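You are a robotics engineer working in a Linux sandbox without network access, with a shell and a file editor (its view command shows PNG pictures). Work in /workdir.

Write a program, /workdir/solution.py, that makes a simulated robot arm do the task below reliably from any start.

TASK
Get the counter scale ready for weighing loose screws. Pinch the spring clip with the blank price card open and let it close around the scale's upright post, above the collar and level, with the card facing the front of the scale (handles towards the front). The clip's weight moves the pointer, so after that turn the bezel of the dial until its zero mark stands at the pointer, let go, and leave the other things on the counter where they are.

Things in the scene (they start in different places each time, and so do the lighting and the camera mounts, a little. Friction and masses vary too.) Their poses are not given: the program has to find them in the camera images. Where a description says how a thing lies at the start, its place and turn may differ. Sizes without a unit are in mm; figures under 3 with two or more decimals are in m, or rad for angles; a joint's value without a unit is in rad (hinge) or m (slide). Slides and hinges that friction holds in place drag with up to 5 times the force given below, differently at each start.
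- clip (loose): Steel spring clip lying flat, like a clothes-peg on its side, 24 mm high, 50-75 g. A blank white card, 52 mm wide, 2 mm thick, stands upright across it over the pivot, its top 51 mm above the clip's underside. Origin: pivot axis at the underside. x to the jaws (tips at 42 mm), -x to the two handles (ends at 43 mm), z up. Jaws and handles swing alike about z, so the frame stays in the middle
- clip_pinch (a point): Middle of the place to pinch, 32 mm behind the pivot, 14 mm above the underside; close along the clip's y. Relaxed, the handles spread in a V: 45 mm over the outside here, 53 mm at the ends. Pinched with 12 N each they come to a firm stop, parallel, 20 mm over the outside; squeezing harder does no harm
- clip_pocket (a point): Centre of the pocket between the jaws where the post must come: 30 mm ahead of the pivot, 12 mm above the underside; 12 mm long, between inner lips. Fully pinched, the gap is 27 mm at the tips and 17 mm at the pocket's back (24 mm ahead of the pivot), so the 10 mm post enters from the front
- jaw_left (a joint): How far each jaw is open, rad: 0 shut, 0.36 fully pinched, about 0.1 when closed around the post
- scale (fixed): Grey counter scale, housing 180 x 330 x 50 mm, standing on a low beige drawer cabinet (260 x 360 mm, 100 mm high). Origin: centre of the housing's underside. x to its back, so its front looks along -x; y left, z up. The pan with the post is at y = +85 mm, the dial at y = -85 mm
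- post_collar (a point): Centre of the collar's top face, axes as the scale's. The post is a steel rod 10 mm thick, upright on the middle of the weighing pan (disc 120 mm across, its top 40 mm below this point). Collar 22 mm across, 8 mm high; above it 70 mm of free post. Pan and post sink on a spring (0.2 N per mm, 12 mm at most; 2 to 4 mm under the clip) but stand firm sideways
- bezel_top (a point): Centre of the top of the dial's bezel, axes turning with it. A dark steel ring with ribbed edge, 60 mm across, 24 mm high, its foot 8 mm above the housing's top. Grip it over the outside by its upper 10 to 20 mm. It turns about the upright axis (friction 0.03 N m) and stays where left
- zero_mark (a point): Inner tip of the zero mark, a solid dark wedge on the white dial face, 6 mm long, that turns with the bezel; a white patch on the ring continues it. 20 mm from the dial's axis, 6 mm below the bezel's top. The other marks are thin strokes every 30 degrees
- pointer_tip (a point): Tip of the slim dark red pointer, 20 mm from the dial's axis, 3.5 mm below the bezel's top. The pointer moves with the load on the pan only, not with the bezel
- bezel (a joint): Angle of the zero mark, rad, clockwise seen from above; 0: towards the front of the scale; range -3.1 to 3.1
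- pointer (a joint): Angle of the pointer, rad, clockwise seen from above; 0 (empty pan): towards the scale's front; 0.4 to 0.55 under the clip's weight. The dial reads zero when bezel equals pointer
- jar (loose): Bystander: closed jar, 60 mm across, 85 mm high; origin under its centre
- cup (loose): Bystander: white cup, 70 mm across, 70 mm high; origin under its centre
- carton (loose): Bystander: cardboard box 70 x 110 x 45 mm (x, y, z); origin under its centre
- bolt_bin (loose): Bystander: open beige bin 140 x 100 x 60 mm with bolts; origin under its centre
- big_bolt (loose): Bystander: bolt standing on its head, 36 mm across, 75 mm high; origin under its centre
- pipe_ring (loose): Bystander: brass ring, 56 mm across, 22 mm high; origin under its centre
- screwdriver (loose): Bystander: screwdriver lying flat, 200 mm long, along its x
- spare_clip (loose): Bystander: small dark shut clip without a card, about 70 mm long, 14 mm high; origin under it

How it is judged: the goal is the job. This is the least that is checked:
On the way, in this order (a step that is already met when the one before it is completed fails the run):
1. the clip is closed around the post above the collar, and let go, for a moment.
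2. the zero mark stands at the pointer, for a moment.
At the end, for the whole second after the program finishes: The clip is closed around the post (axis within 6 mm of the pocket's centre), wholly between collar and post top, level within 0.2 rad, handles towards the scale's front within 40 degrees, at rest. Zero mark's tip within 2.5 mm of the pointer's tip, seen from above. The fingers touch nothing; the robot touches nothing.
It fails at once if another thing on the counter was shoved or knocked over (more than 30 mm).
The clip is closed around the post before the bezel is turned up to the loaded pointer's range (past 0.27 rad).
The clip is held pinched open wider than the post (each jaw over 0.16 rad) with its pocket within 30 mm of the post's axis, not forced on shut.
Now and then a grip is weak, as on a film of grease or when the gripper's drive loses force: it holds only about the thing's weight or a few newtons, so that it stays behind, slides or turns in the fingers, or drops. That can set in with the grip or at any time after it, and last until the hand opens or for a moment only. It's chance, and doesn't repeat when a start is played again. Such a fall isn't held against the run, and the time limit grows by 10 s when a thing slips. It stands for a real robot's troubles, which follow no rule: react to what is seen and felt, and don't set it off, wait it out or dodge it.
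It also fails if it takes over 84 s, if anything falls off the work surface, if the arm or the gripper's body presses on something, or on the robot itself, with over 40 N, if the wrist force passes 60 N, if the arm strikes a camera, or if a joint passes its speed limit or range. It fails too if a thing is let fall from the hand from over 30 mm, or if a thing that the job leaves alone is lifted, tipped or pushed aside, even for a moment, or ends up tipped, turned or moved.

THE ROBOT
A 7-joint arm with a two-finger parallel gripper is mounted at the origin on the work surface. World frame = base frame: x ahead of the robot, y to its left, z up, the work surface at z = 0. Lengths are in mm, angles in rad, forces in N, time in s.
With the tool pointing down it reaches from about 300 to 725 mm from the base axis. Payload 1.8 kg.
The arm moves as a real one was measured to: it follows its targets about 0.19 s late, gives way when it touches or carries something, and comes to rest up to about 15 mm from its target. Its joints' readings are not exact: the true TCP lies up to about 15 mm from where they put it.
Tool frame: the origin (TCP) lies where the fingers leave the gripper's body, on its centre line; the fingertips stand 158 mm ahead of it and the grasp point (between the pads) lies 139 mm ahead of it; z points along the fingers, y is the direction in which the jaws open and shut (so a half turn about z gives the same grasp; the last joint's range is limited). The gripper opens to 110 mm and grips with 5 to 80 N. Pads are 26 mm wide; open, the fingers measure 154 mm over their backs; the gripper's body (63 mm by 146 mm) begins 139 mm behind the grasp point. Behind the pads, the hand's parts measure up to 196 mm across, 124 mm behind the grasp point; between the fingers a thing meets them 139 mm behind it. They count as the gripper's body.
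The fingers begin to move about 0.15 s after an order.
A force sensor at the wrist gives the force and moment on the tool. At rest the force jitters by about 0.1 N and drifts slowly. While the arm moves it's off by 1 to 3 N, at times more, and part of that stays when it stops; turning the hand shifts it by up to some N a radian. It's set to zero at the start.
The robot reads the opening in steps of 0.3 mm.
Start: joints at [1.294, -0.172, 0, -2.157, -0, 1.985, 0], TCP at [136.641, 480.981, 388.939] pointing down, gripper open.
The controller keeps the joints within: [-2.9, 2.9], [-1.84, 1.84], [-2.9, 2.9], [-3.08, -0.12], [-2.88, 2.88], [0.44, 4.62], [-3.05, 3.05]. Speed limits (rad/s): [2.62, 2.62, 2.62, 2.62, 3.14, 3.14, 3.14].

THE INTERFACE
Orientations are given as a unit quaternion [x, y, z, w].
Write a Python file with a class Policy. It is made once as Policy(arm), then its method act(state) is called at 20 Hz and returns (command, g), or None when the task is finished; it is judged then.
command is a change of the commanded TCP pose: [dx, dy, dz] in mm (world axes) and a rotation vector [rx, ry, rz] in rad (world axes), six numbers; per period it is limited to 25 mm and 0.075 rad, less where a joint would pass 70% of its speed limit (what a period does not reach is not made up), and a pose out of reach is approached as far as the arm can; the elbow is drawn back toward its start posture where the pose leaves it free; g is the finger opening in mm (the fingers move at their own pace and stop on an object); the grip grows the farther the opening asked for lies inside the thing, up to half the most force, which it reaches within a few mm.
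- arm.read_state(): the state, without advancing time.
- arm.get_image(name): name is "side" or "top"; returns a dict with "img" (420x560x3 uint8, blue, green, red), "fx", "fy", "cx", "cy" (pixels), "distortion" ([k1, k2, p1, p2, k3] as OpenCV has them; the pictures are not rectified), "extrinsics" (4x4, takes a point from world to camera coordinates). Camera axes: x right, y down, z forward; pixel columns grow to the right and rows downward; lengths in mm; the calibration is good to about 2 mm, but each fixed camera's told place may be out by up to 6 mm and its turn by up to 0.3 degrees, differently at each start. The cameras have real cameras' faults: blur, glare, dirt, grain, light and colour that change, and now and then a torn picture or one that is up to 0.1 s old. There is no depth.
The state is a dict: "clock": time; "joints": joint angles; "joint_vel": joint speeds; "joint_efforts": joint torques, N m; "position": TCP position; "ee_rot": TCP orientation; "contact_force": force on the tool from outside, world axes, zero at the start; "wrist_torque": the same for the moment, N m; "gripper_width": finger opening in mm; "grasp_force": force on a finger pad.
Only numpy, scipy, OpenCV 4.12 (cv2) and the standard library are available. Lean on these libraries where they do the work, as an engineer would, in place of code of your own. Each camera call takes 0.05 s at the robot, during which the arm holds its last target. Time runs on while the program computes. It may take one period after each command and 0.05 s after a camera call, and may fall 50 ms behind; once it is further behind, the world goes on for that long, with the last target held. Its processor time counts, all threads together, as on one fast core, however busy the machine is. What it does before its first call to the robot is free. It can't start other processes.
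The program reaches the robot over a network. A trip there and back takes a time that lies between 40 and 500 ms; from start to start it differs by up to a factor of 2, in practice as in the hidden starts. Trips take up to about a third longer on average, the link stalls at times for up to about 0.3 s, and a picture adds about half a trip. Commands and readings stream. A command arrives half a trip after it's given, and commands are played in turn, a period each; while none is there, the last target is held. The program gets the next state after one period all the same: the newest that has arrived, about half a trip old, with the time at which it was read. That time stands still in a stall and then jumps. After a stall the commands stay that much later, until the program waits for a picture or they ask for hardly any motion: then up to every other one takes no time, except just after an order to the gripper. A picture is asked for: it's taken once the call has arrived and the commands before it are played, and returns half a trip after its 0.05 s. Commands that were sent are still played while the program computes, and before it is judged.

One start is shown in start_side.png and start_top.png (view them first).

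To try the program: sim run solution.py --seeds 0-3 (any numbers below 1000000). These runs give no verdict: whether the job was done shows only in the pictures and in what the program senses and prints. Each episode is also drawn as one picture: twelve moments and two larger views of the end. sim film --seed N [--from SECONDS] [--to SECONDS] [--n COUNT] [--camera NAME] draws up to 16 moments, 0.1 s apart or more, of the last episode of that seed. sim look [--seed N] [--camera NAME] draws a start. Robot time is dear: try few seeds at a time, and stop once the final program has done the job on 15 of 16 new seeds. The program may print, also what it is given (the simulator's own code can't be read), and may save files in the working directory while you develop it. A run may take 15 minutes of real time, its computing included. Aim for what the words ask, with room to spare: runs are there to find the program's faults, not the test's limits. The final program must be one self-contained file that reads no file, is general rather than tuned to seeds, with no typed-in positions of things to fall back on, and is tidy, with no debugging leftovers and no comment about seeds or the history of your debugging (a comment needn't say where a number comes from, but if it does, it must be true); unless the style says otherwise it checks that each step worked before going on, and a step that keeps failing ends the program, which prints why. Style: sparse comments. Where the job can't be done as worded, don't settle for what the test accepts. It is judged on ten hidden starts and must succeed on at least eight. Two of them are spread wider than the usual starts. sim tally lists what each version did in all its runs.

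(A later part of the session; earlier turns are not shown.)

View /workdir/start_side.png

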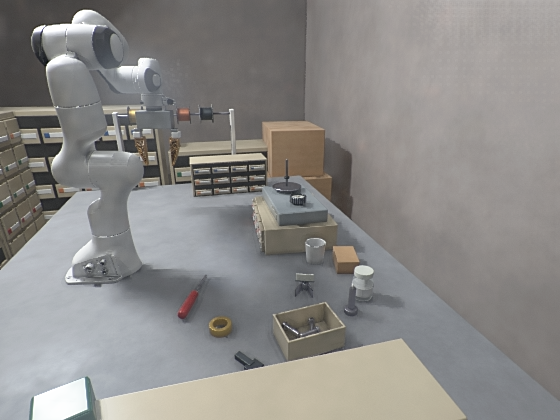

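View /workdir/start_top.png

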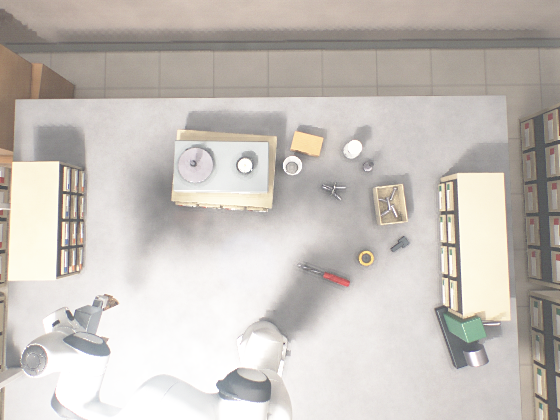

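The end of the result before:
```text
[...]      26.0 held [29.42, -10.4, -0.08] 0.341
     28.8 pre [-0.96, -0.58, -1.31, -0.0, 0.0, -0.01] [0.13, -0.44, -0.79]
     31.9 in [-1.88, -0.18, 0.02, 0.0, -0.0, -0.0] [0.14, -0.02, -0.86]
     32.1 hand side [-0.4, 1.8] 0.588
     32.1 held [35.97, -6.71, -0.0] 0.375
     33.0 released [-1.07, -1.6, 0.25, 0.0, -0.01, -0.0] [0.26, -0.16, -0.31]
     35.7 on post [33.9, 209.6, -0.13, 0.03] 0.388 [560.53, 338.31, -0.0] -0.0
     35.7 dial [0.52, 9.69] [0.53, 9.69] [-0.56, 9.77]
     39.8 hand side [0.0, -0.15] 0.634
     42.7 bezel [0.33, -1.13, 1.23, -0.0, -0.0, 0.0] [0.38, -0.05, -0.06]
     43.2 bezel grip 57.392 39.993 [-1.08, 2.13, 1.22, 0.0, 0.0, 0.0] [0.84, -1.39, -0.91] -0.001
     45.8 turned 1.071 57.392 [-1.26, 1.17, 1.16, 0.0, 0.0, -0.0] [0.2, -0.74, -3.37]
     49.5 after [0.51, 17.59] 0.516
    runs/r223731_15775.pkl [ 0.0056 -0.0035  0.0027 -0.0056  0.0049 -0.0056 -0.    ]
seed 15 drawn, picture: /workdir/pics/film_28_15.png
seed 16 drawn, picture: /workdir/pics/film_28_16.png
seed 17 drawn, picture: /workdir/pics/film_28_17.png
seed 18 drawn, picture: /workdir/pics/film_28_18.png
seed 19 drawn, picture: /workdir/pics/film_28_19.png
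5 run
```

```bash
cd /workdir; python3 v4.py old/* runs/*
```

View /workdir/pics/a.png

```text
old/r223527_11872.pkl
 held [4.039e+01 7.000e-01 3.000e-02] 0.53 hand [ 0.15 -0.25] 0.75 0.38
 held [32.43  1.72 -0.  ] 0.32 hand [0.15 0.  ] 0.59 0.32
 held [33.41 -1.08  0.12] 0.26 hand [-0.15  0.15] 0.61 0.36
 hung [ 3.452e+01 -4.370e+00 -9.000e-02 -2.000e-02] 0.38 0.73
runs/r223660_13708.pkl
runs/r223669_13711.pkl
 held [3.514e+01 6.400e-01 2.000e-02] 0.42 hand [ 0.25 -0.15] 0.55 0.35
runs/r223676_13709.pkl
 held [3.961e+01 6.700e-01 2.000e-02] 0.76 hand [-0.15 -0.4 ] 0.68 0.27
 held [ 38.23 -10.59  -0.12] 0.3 hand [ 0.  -0.3] 0.61 0.25
runs/r223695_13712.pkl
 held [ 3.596e+01 -1.180e+00  1.000e-02] 0.55 hand [-0.15 -0.15] 0.71 0.24
 held [3.095e+01 2.900e-01 2.000e-02] 0.54 hand [ 0.45 -0.4 ] 0.51 0.28
 held [ 3.486e+01 -2.190e+00  1.000e-02] 0.41 hand [0.4 0. ] 0.7 0.26
 hung [ 3.217e+01 -1.070e+00  0.000e+00 -2.000e-02] 0.43 0.6
runs/r223731_15775.pkl
 held [ 3.433e+01 -6.600e-01  2.000e-02] 0.62 hand [ 0.  -0.3] 0.65 0.33
 held [ 29.42 -10.4   -0.08] 0.34 hand [-0.15  1.25] 0.58 0.42
 held [35.97 -6.71 -0.  ] 0.37 hand [-0.3  1.7] 0.59 0.44
 hung [ 3.39e+01  1.60e+00 -0.00e+00  3.00e-02] 0.39 1.23
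```

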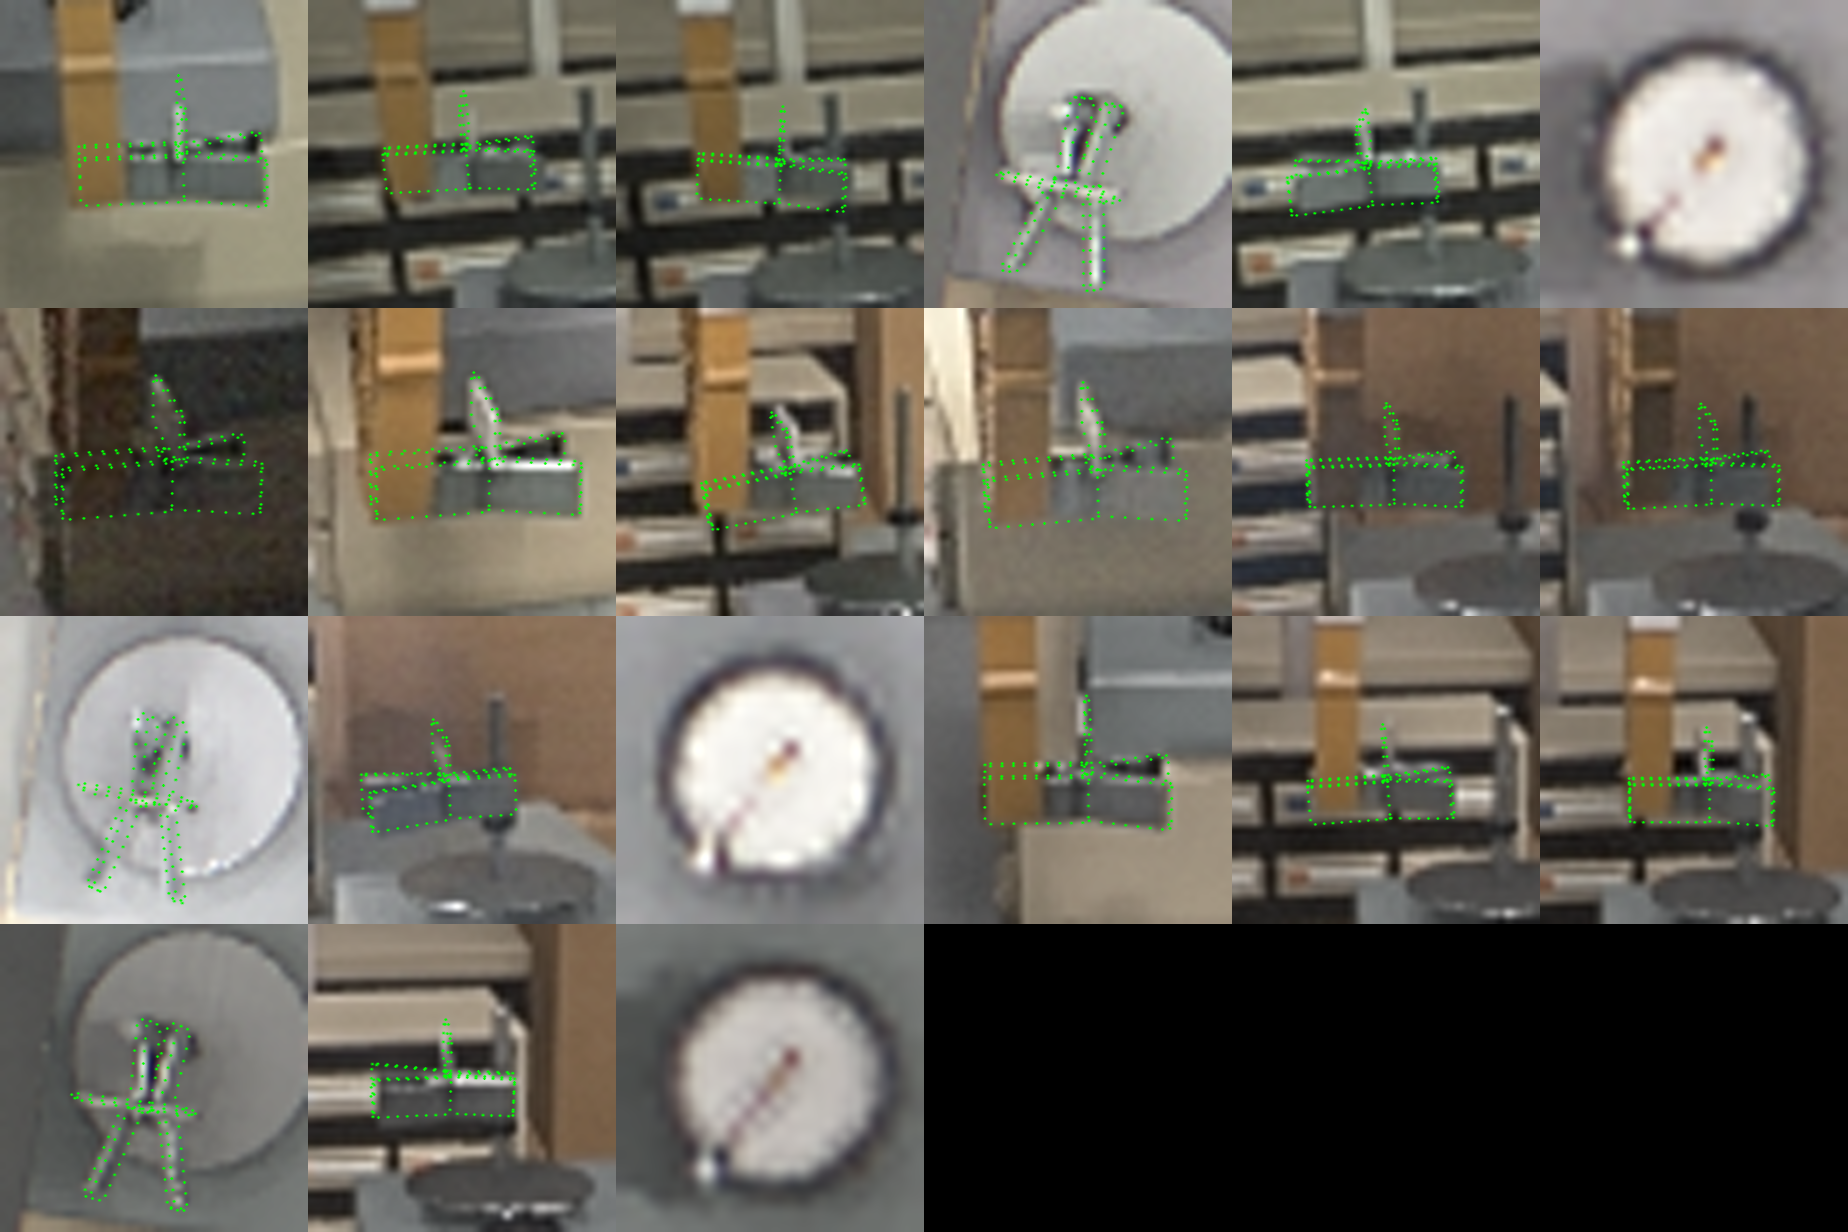

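```bash
cd /workdir; sim film --seed 18 --from 28.8 --to 32.5 --n 8 --camera side; cat > v5.py <<'E'
import sys,pickle,numpy as np
np.set_printoptions(suppress=True,linewidth=200)
d=pickle.load(open(sys.argv[1],'rb'))
for st,pose,tip,bias,g in d['log'][::2]:
    if float(sys.argv[2])<st['clock']<float(sys.argv[3]): print('%.2f'%st['clock'],pose[:3].round(1),(pose[:3]-tip).round(1),bias[:3].round(1),(bias[3:]*158).round(1),st['contact_force'].round(1),round(st['gripper_width'],1),round(st['grasp_force']),st['joints'][2].round(3))
E
python3 v5.py runs/r223695* 22 30.5
```

```text
picture: /workdir/pics/part_0_18.png
22.08 [557.4 248.5 221.2] [-3.1  9.1  5.5] [ 9.9 -2.7  7.4] [-2.1 -0.9 -2.1] [ 1.   0.4 -1.1] 16.9 40 0.293
22.19 [557.4 248.5 221.2] [-3.5  8.1  2.6] [ 9.2 -0.9  8.1] [-1.7 -0.8 -2.1] [ 1.3 -0.  -0.9] 16.9 40 0.282
22.27 [557.4 248.5 221.2] [-3.5  7.   0.8] [8.4 0.7 8.4] [-1.4 -0.6 -2.2] [ 1.   0.  -1.1] 16.9 40 0.276
22.39 [557.4 248.5 221.2] [-3.3  5.1 -1.5] [7.7 1.9 8.1] [-0.9 -0.4 -2.3] [ 0.9  0.9 -0.6] 16.9 40 0.265
22.48 [557.4 248.5 221.2] [-3.1  3.9 -2.5] [7.  2.8 7.6] [-0.5 -0.2 -2.4] [ 1.2  0.1 -0.3] 16.9 40 0.257
22.59 [557.4 248.5 221.2] [-2.9  2.8 -3. ] [6.3 3.5 7. ] [ 0.1  0.  -2.6] [ 1.3  0.3 -0.5] 16.9 40 0.249
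22.68 [557.4 248.5 221.2] [-2.7  2.4 -2.9] [5.7 4.  6.3] [ 0.6  0.3 -2.8] [ 1.1  0.4 -0.6] 16.9 40 0.241
22.77 [557.4 248.5 221.2] [-2.5  2.  -2.6] [5.2 4.5 5.7] [ 1.2  0.5 -2.9] [ 1.2  0.2 -1.1] 16.9 40 0.234
22.89 [557.4 248.5 221.2] [-2.   1.3 -2.1] [4.7 4.8 5.2] [ 1.7  0.7 -3. ] [ 1.2  0.4 -0.6] 16.9 40 0.225
22.99 [557.4 248.5 221.2] [-1.6  0.7 -1.6] [4.4 5.  4.8] [ 2.1  0.8 -3.1] [ 0.9  0.5 -0.4] 16.9 40 0.217
23.08 [557.4 248.5 221.2] [-1.2  0.2 -1.3] [4.1 5.1 4.5] [ 2.5  0.8 -3. ] [ 1.3  0.7 -0.8] 16.9 40 0.21
23.18 [557.4 248.5 221.2] [-0.9 -0.3 -1. ] [3.9 5.  4.3] [ 2.7  0.7 -2.8] [ 0.9  0.2 -0.8] 16.9 40 0.203
23.28 [557.6 248.4 221.2] [-0.4 -0.4 -1.1] [3.8 5.  4.2] [ 2.7  0.7 -2.6] [ 1.   0.1 -0.8] 16.9 40 0.196
24.05 [559.5 248.  221.2] [ 1.5 -0.8 -1.1] [3.8 5.  4.2] [ 2.7  0.7 -2.6] [ 0.9  0.2 -0.8] 16.9 40 0.176
24.15 [562.1 247.5 221.2] [ 4.2 -1.3 -1.1] [3.8 5.  4.2] [ 2.7  0.7 -2.6] [ 1.   0.2 -0.7] 16.9 40 0.176
24.23 [563.  247.3 221.2] [ 5.  -1.4 -1. ] [3.8 5.  4.2] [ 2.7  0.7 -2.6] [ 1.   0.2 -0.6] 16.9 40 0.174
24.35 [563.  247.3 221.2] [ 4.7 -0.6 -0.9] [3.8 5.  4.2] [ 2.7  0.7 -2.6] [ 0.9  0.6 -0.8] 16.9 40 0.168
24.44 [563.  247.3 221.2] [ 4.3  0.5 -0.5] [3.8 5.  4.2] [ 2.7  0.7 -2.6] [ 1.2  0.6 -0.5] 16.9 40 0.163
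24.54 [563.  247.3 221.2] [3.9 1.6 0.1] [4.2 5.1 4.2] [ 2.8  0.6 -2.3] [ 0.9  0.4 -0.7] 16.9 40 0.157
24.64 [563.  247.3 221.2] [3.7 2.  0.5] [5.  5.6 4.3] [ 2.9  0.4 -1.5] [ 0.9  0.2 -0.5] 16.9 40 0.152
24.75 [563.  247.3 221.2] [3.6 2.  0.6] [5.8 6.  4.5] [ 3.   0.2 -0.7] [ 1.3  0.2 -0.5] 16.9 40 0.147
24.82 [563.  247.3 221.2] [3.6 1.8 0.6] [6.6 6.4 4.6] [ 3.1 -0.   0.1] [ 1.1  0.3 -0.6] 16.9 40 0.143
24.93 [563.  247.3 221.2] [3.3 1.3 0.3] [7.4 6.7 4.7] [ 3.2 -0.2  0.8] [ 1.2  0.2 -0.8] 16.9 40 0.139
25.05 [563.  247.3 221.2] [2.8 0.8 0.1] [8.  6.9 4.7] [ 3.3 -0.4  1.4] [ 1.5  0.3 -0.6] 16.9 40 0.134
25.14 [563.  247.3 221.2] [ 2.3  0.5 -0.1] [8.6 7.1 4.7] [ 3.4 -0.5  1.9] [ 1.2  0.4 -0.6] 16.9 40 0.13
25.25 [563.  247.3 221.2] [ 1.7  0.3 -0.3] [9.  7.1 4.6] [ 3.5 -0.6  2.2] [ 1.2  0.4 -0.7] 16.9 40 0.126
25.35 [563.  247.3 221.2] [ 1.2  0.2 -0.3] [9.3 7.2 4.6] [ 3.5 -0.7  2.4] [ 1.1  0.5 -0.5] 16.9 40 0.123
25.45 [563.  247.3 221.2] [ 0.8  0.1 -0.3] [9.5 7.2 4.5] [ 3.5 -0.8  2.5] [ 0.9  0.4 -0.9] 16.9 40 0.119
25.55 [563.1 247.3 221.2] [ 0.5  0.1 -0.3] [9.5 7.2 4.4] [ 3.6 -0.9  2.4] [ 0.9  0.4 -0.6] 16.9 40 0.115
25.65 [564.  247.2 221.2] [ 1.2 -0.  -0.3] [9.5 7.2 4.4] [ 3.6 -1.   2.3] [ 1.   0.3 -0.6] 16.9 40 0.112
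25.75 [566.5 246.9 221.2] [ 3.6 -0.3 -0.2] [9.5 7.3 4.3] [ 3.6 -1.2  2.2] [ 1.1  0.4 -0.4] 16.9 40 0.108
25.83 [569.8 246.5 221.2] [ 6.9 -0.7 -0.2] [9.6 7.3 4.3] [ 3.6 -1.3  2. ] [ 0.9  0.5 -0.5] 16.9 40 0.106
25.93 [573.1 246.1 221.2] [10.1 -1.  -0.2] [9.6 7.3 4.2] [ 3.7 -1.4  1.9] [ 1.   0.4 -0.7] 16.9 40 0.102
26.02 [576.5 245.7 221.2] [12.7 -1.3 -0.3] [9.6 7.4 4.2] [ 3.7 -1.4  1.7] [ 0.8  0.5 -0.6] 16.9 40 0.099
26.14 [579.9 245.3 221.2] [13.2 -1.3 -0.6] [9.6 7.4 4. ] [ 3.7 -1.5  1.6] [ 0.4  0.3 -0.3] 16.9 40 0.094
26.25 [583.3 244.9 221.2] [12.9 -1.2 -0.6] [9.6 7.5 3.9] [ 3.6 -1.4  1.5] [ 0.7  0.5 -0.3] 16.9 40 0.09
26.33 [586.6 244.4 221.2] [13.2 -1.3 -0.4] [9.6 7.6 3.8] [ 3.6 -1.3  1.5] [ 0.8  0.2 -0.2] 16.9 40 0.087
26.44 [590.  244.  221.2] [12.3 -1.4 -0.1] [9.6 7.6 3.8] [ 3.5 -1.1  1.5] [ 1.  -0.  -0.9] 16.9 40 0.083
26.52 [593.3 243.6 221.2] [12.2 -1.7  0.2] [9.6 7.6 3.8] [ 3.4 -0.9  1.5] [ 0.3  0.2 -0.6] 16.9 40 0.08
26.64 [595.8 243.3 221.2] [ 9.8 -2.2  0.5] [9.6 7.4 3.9] [ 3.2 -0.5  1.6] [ 0.1 -0.1 -0.5] 16.9 40 0.076
26.75 [596.7 243.2 221.2] [ 6.1 -2.4  0.8] [9.5 7.1 4.1] [ 3.  -0.1  1.6] [ 0.9  0.2 -0.2] 16.9 40 0.073
26.84 [596.8 243.2 221.2] [ 2.8 -2.2  0.9] [9.5 6.7 4.3] [2.8 0.3 1.7] [ 1.2  0.7 -0.6] 16.9 40 0.07
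26.95 [596.8 243.2 221.2] [-0.4 -1.8  1. ] [9.4 6.3 4.5] [2.6 0.7 1.7] [ 1.2  0.3 -0.5] 16.9 40 0.067
27.04 [596.8 243.2 221.2] [-2.3 -1.5  1. ] [9.4 5.9 4.7] [2.4 1.  1.8] [ 0.8  0.3 -0.7] 16.9 40 0.065
27.14 [596.8 243.2 221.2] [-3.4 -1.3  1. ] [9.  5.6 4.9] [2.3 1.2 1.8] [ 1.1  0.5 -0.8] 16.9 40 0.063
27.24 [596.8 243.2 221.2] [-3.8 -1.2  0.8] [8.2 5.3 5.1] [2.2 1.3 1.8] [ 1.   0.3 -1. ] 16.9 40 0.062
27.34 [596.8 243.2 221.2] [-3.9 -1.1  0.4] [7.3 5.1 5.2] [2.1 1.3 1.8] [ 0.8  0.5 -0.7] 16.9 40 0.06
27.45 [596.8 243.2 221.2] [-3.8 -1.   0.1] [6.5 4.8 5.3] [2.1 1.3 1.8] [ 1.   0.1 -0.6] 16.9 40 0.059
27.53 [596.8 243.2 221.2] [-3.5 -0.8 -0.1] [5.7 4.6 5.2] [2.1 1.2 1.8] [ 1.3  0.2 -0.9] 16.9 40 0.057
27.63 [596.8 243.2 221.2] [-3.2 -0.8 -0.1] [4.9 4.5 5.2] [2.2 1.1 1.8] [ 1.   0.6 -1.1] 16.9 40 0.056
27.73 [596.8 243.2 221.2] [-3.1 -0.9 -0.1] [4.3 4.3 5.2] [2.2 1.  1.8] [ 1.5  0.2 -0.8] 16.9 40 0.055
27.84 [596.8 243.2 221.2] [-3.  -1.1 -0.1] [3.6 4.  5.2] [2.2 0.9 1.7] [ 1.2  0.2 -0.7] 16.9 40 0.054
27.95 [596.8 243.2 221.2] [-2.9 -1.3 -0.1] [3.  3.8 5.2] [2.3 0.7 1.7] [ 1.3  0.3 -0.9] 16.9 40 0.052
28.04 [596.8 243.2 221.2] [-2.8 -1.4 -0.1] [2.3 3.5 5.1] [2.3 0.6 1.7] [ 1.   0.3 -0.6] 16.9 40 0.051
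28.14 [596.8 243.2 221.2] [-2.8 -1.5 -0.1] [1.7 3.1 5.1] [2.4 0.5 1.6] [ 1.   0.4 -0.8] 16.9 40 0.05
28.24 [596.8 243.2 221.2] [-2.8 -1.5 -0. ] [1.1 2.8 5.1] [2.4 0.4 1.6] [ 1.1  0.3 -0.6] 16.9 40 0.049
28.34 [596.8 243.2 221.2] [-2.8 -1.5 -0. ] [0.5 2.5 5.1] [2.4 0.2 1.6] [ 1.1  0.3 -0.7] 16.9 40 0.048
28.45 [596.8 243.2 221.2] [-2.8 -1.4 -0. ] [-0.1  2.2  5.1] [2.5 0.1 1.6] [ 1.1  0.4 -0.7] 16.9 40 0.047
28.54 [596.8 243.2 221.2] [-2.8 -1.4 -0. ] [-0.7  1.9  5.1] [2.5 0.  1.6] [ 1.1  0.1 -0.8] 16.9 40 0.046
28.65 [596.8 243.2 221.2] [-2.7 -0.1  0.2] [-1.1  1.7  5.1] [ 2.5 -0.1  1.6] [ 1.1  0.3 -0.6] 16.9 40 0.045
29.15 [596.8 243.2 221.2] [-1.9  0.2  0.6] [-1.1  1.7  5.1] [ 2.5 -0.1  1.6] [ 1.2  0.3 -0.9] 16.9 40 0.043
29.25 [596.8 243.2 221.2] [-1.9  0.3  0.5] [-1.1  1.7  5.1] [ 2.5 -0.1  1.6] [ 1.2  0.2 -0.5] 16.9 40 0.043
29.36 [596.8 243.2 221.2] [-1.8  0.2  0.4] [-1.1  1.7  5.1] [ 2.5 -0.1  1.6] [ 1.   0.1 -0.3] 28.6 6 0.042
29.46 [596.8 243.2 221.2] [-1.9  0.4  0.3] [-1.1  1.7  5.1] [ 2.5 -0.1  1.6] [ 1.2  0.4 -0.3] 61.2 0 0.042
29.54 [596.8 243.2 221.2] [-2.   0.4 -0.2] [-1.1  1.7  5.1] [ 2.5 -0.1  1.6] [ 1.2  0.6 -0.4] 68.5 0 0.041
29.65 [596.8 243.2 221.2] [-2.1  0.3 -0.7] [-1.1  1.7  5.1] [ 2.5 -0.1  1.6] [1.  0.5 0.2] 69.9 0 0.041
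29.75 [596.7 243.2 221.4] [-2.2  0.3 -0.8] [-1.1  1.7  5.1] [ 2.5 -0.1  1.6] [ 1.1  0.3 -0.1] 69.9 0 0.04
29.84 [595.5 243.4 225.1] [-3.4  0.4  2.9] [-1.1  1.7  5.1] [ 2.5 -0.1  1.6] [ 1.   0.4 -0.1] 69.9 0 0.039
29.94 [592.2 243.8 235.1] [-6.7  0.8 12.8] [-1.1  1.7  5.1] [ 2.5 -0.1  1.6] [ 1.2  0.3 -0.2] 69.9 0 0.039
30.06 [587.7 244.3 248.5] [-11.1   1.3  26.2] [-1.1  1.7  5.1] [ 2.5 -0.1  1.6] [ 1.3  0.1 -0.3] 69.9 0 0.038
30.14 [583.2 244.9 262.1] [-15.7   1.7  39. ] [-1.1  1.7  5.1] [ 2.5 -0.1  1.6] [ 1.4  0.1 -0.9] 69.9 0 0.038
30.24 [578.7 245.4 275.7] [-19.4   1.8  48.9] [-1.1  1.7  5.1] [ 2.5 -0.1  1.6] [ 2.5  0.6 -1. ] 69.9 0 0.038
30.35 [574.7 245.9 288. ] [-19.2   2.2  52.3] [-1.1  1.7  5.1] [ 2.5 -0.1  1.6] [ 1.3  0.4 -0.9] 69.9 0 0.038
30.41 [572.4 246.2 294.8] [-18.4   2.5  52. ] [-1.1  1.7  5.1] [ 2.5 -0.1  1.6] [ 0.9  0.6 -0.7] 69.9 0 0.038
```

View /workdir/pics/part_0_18.png

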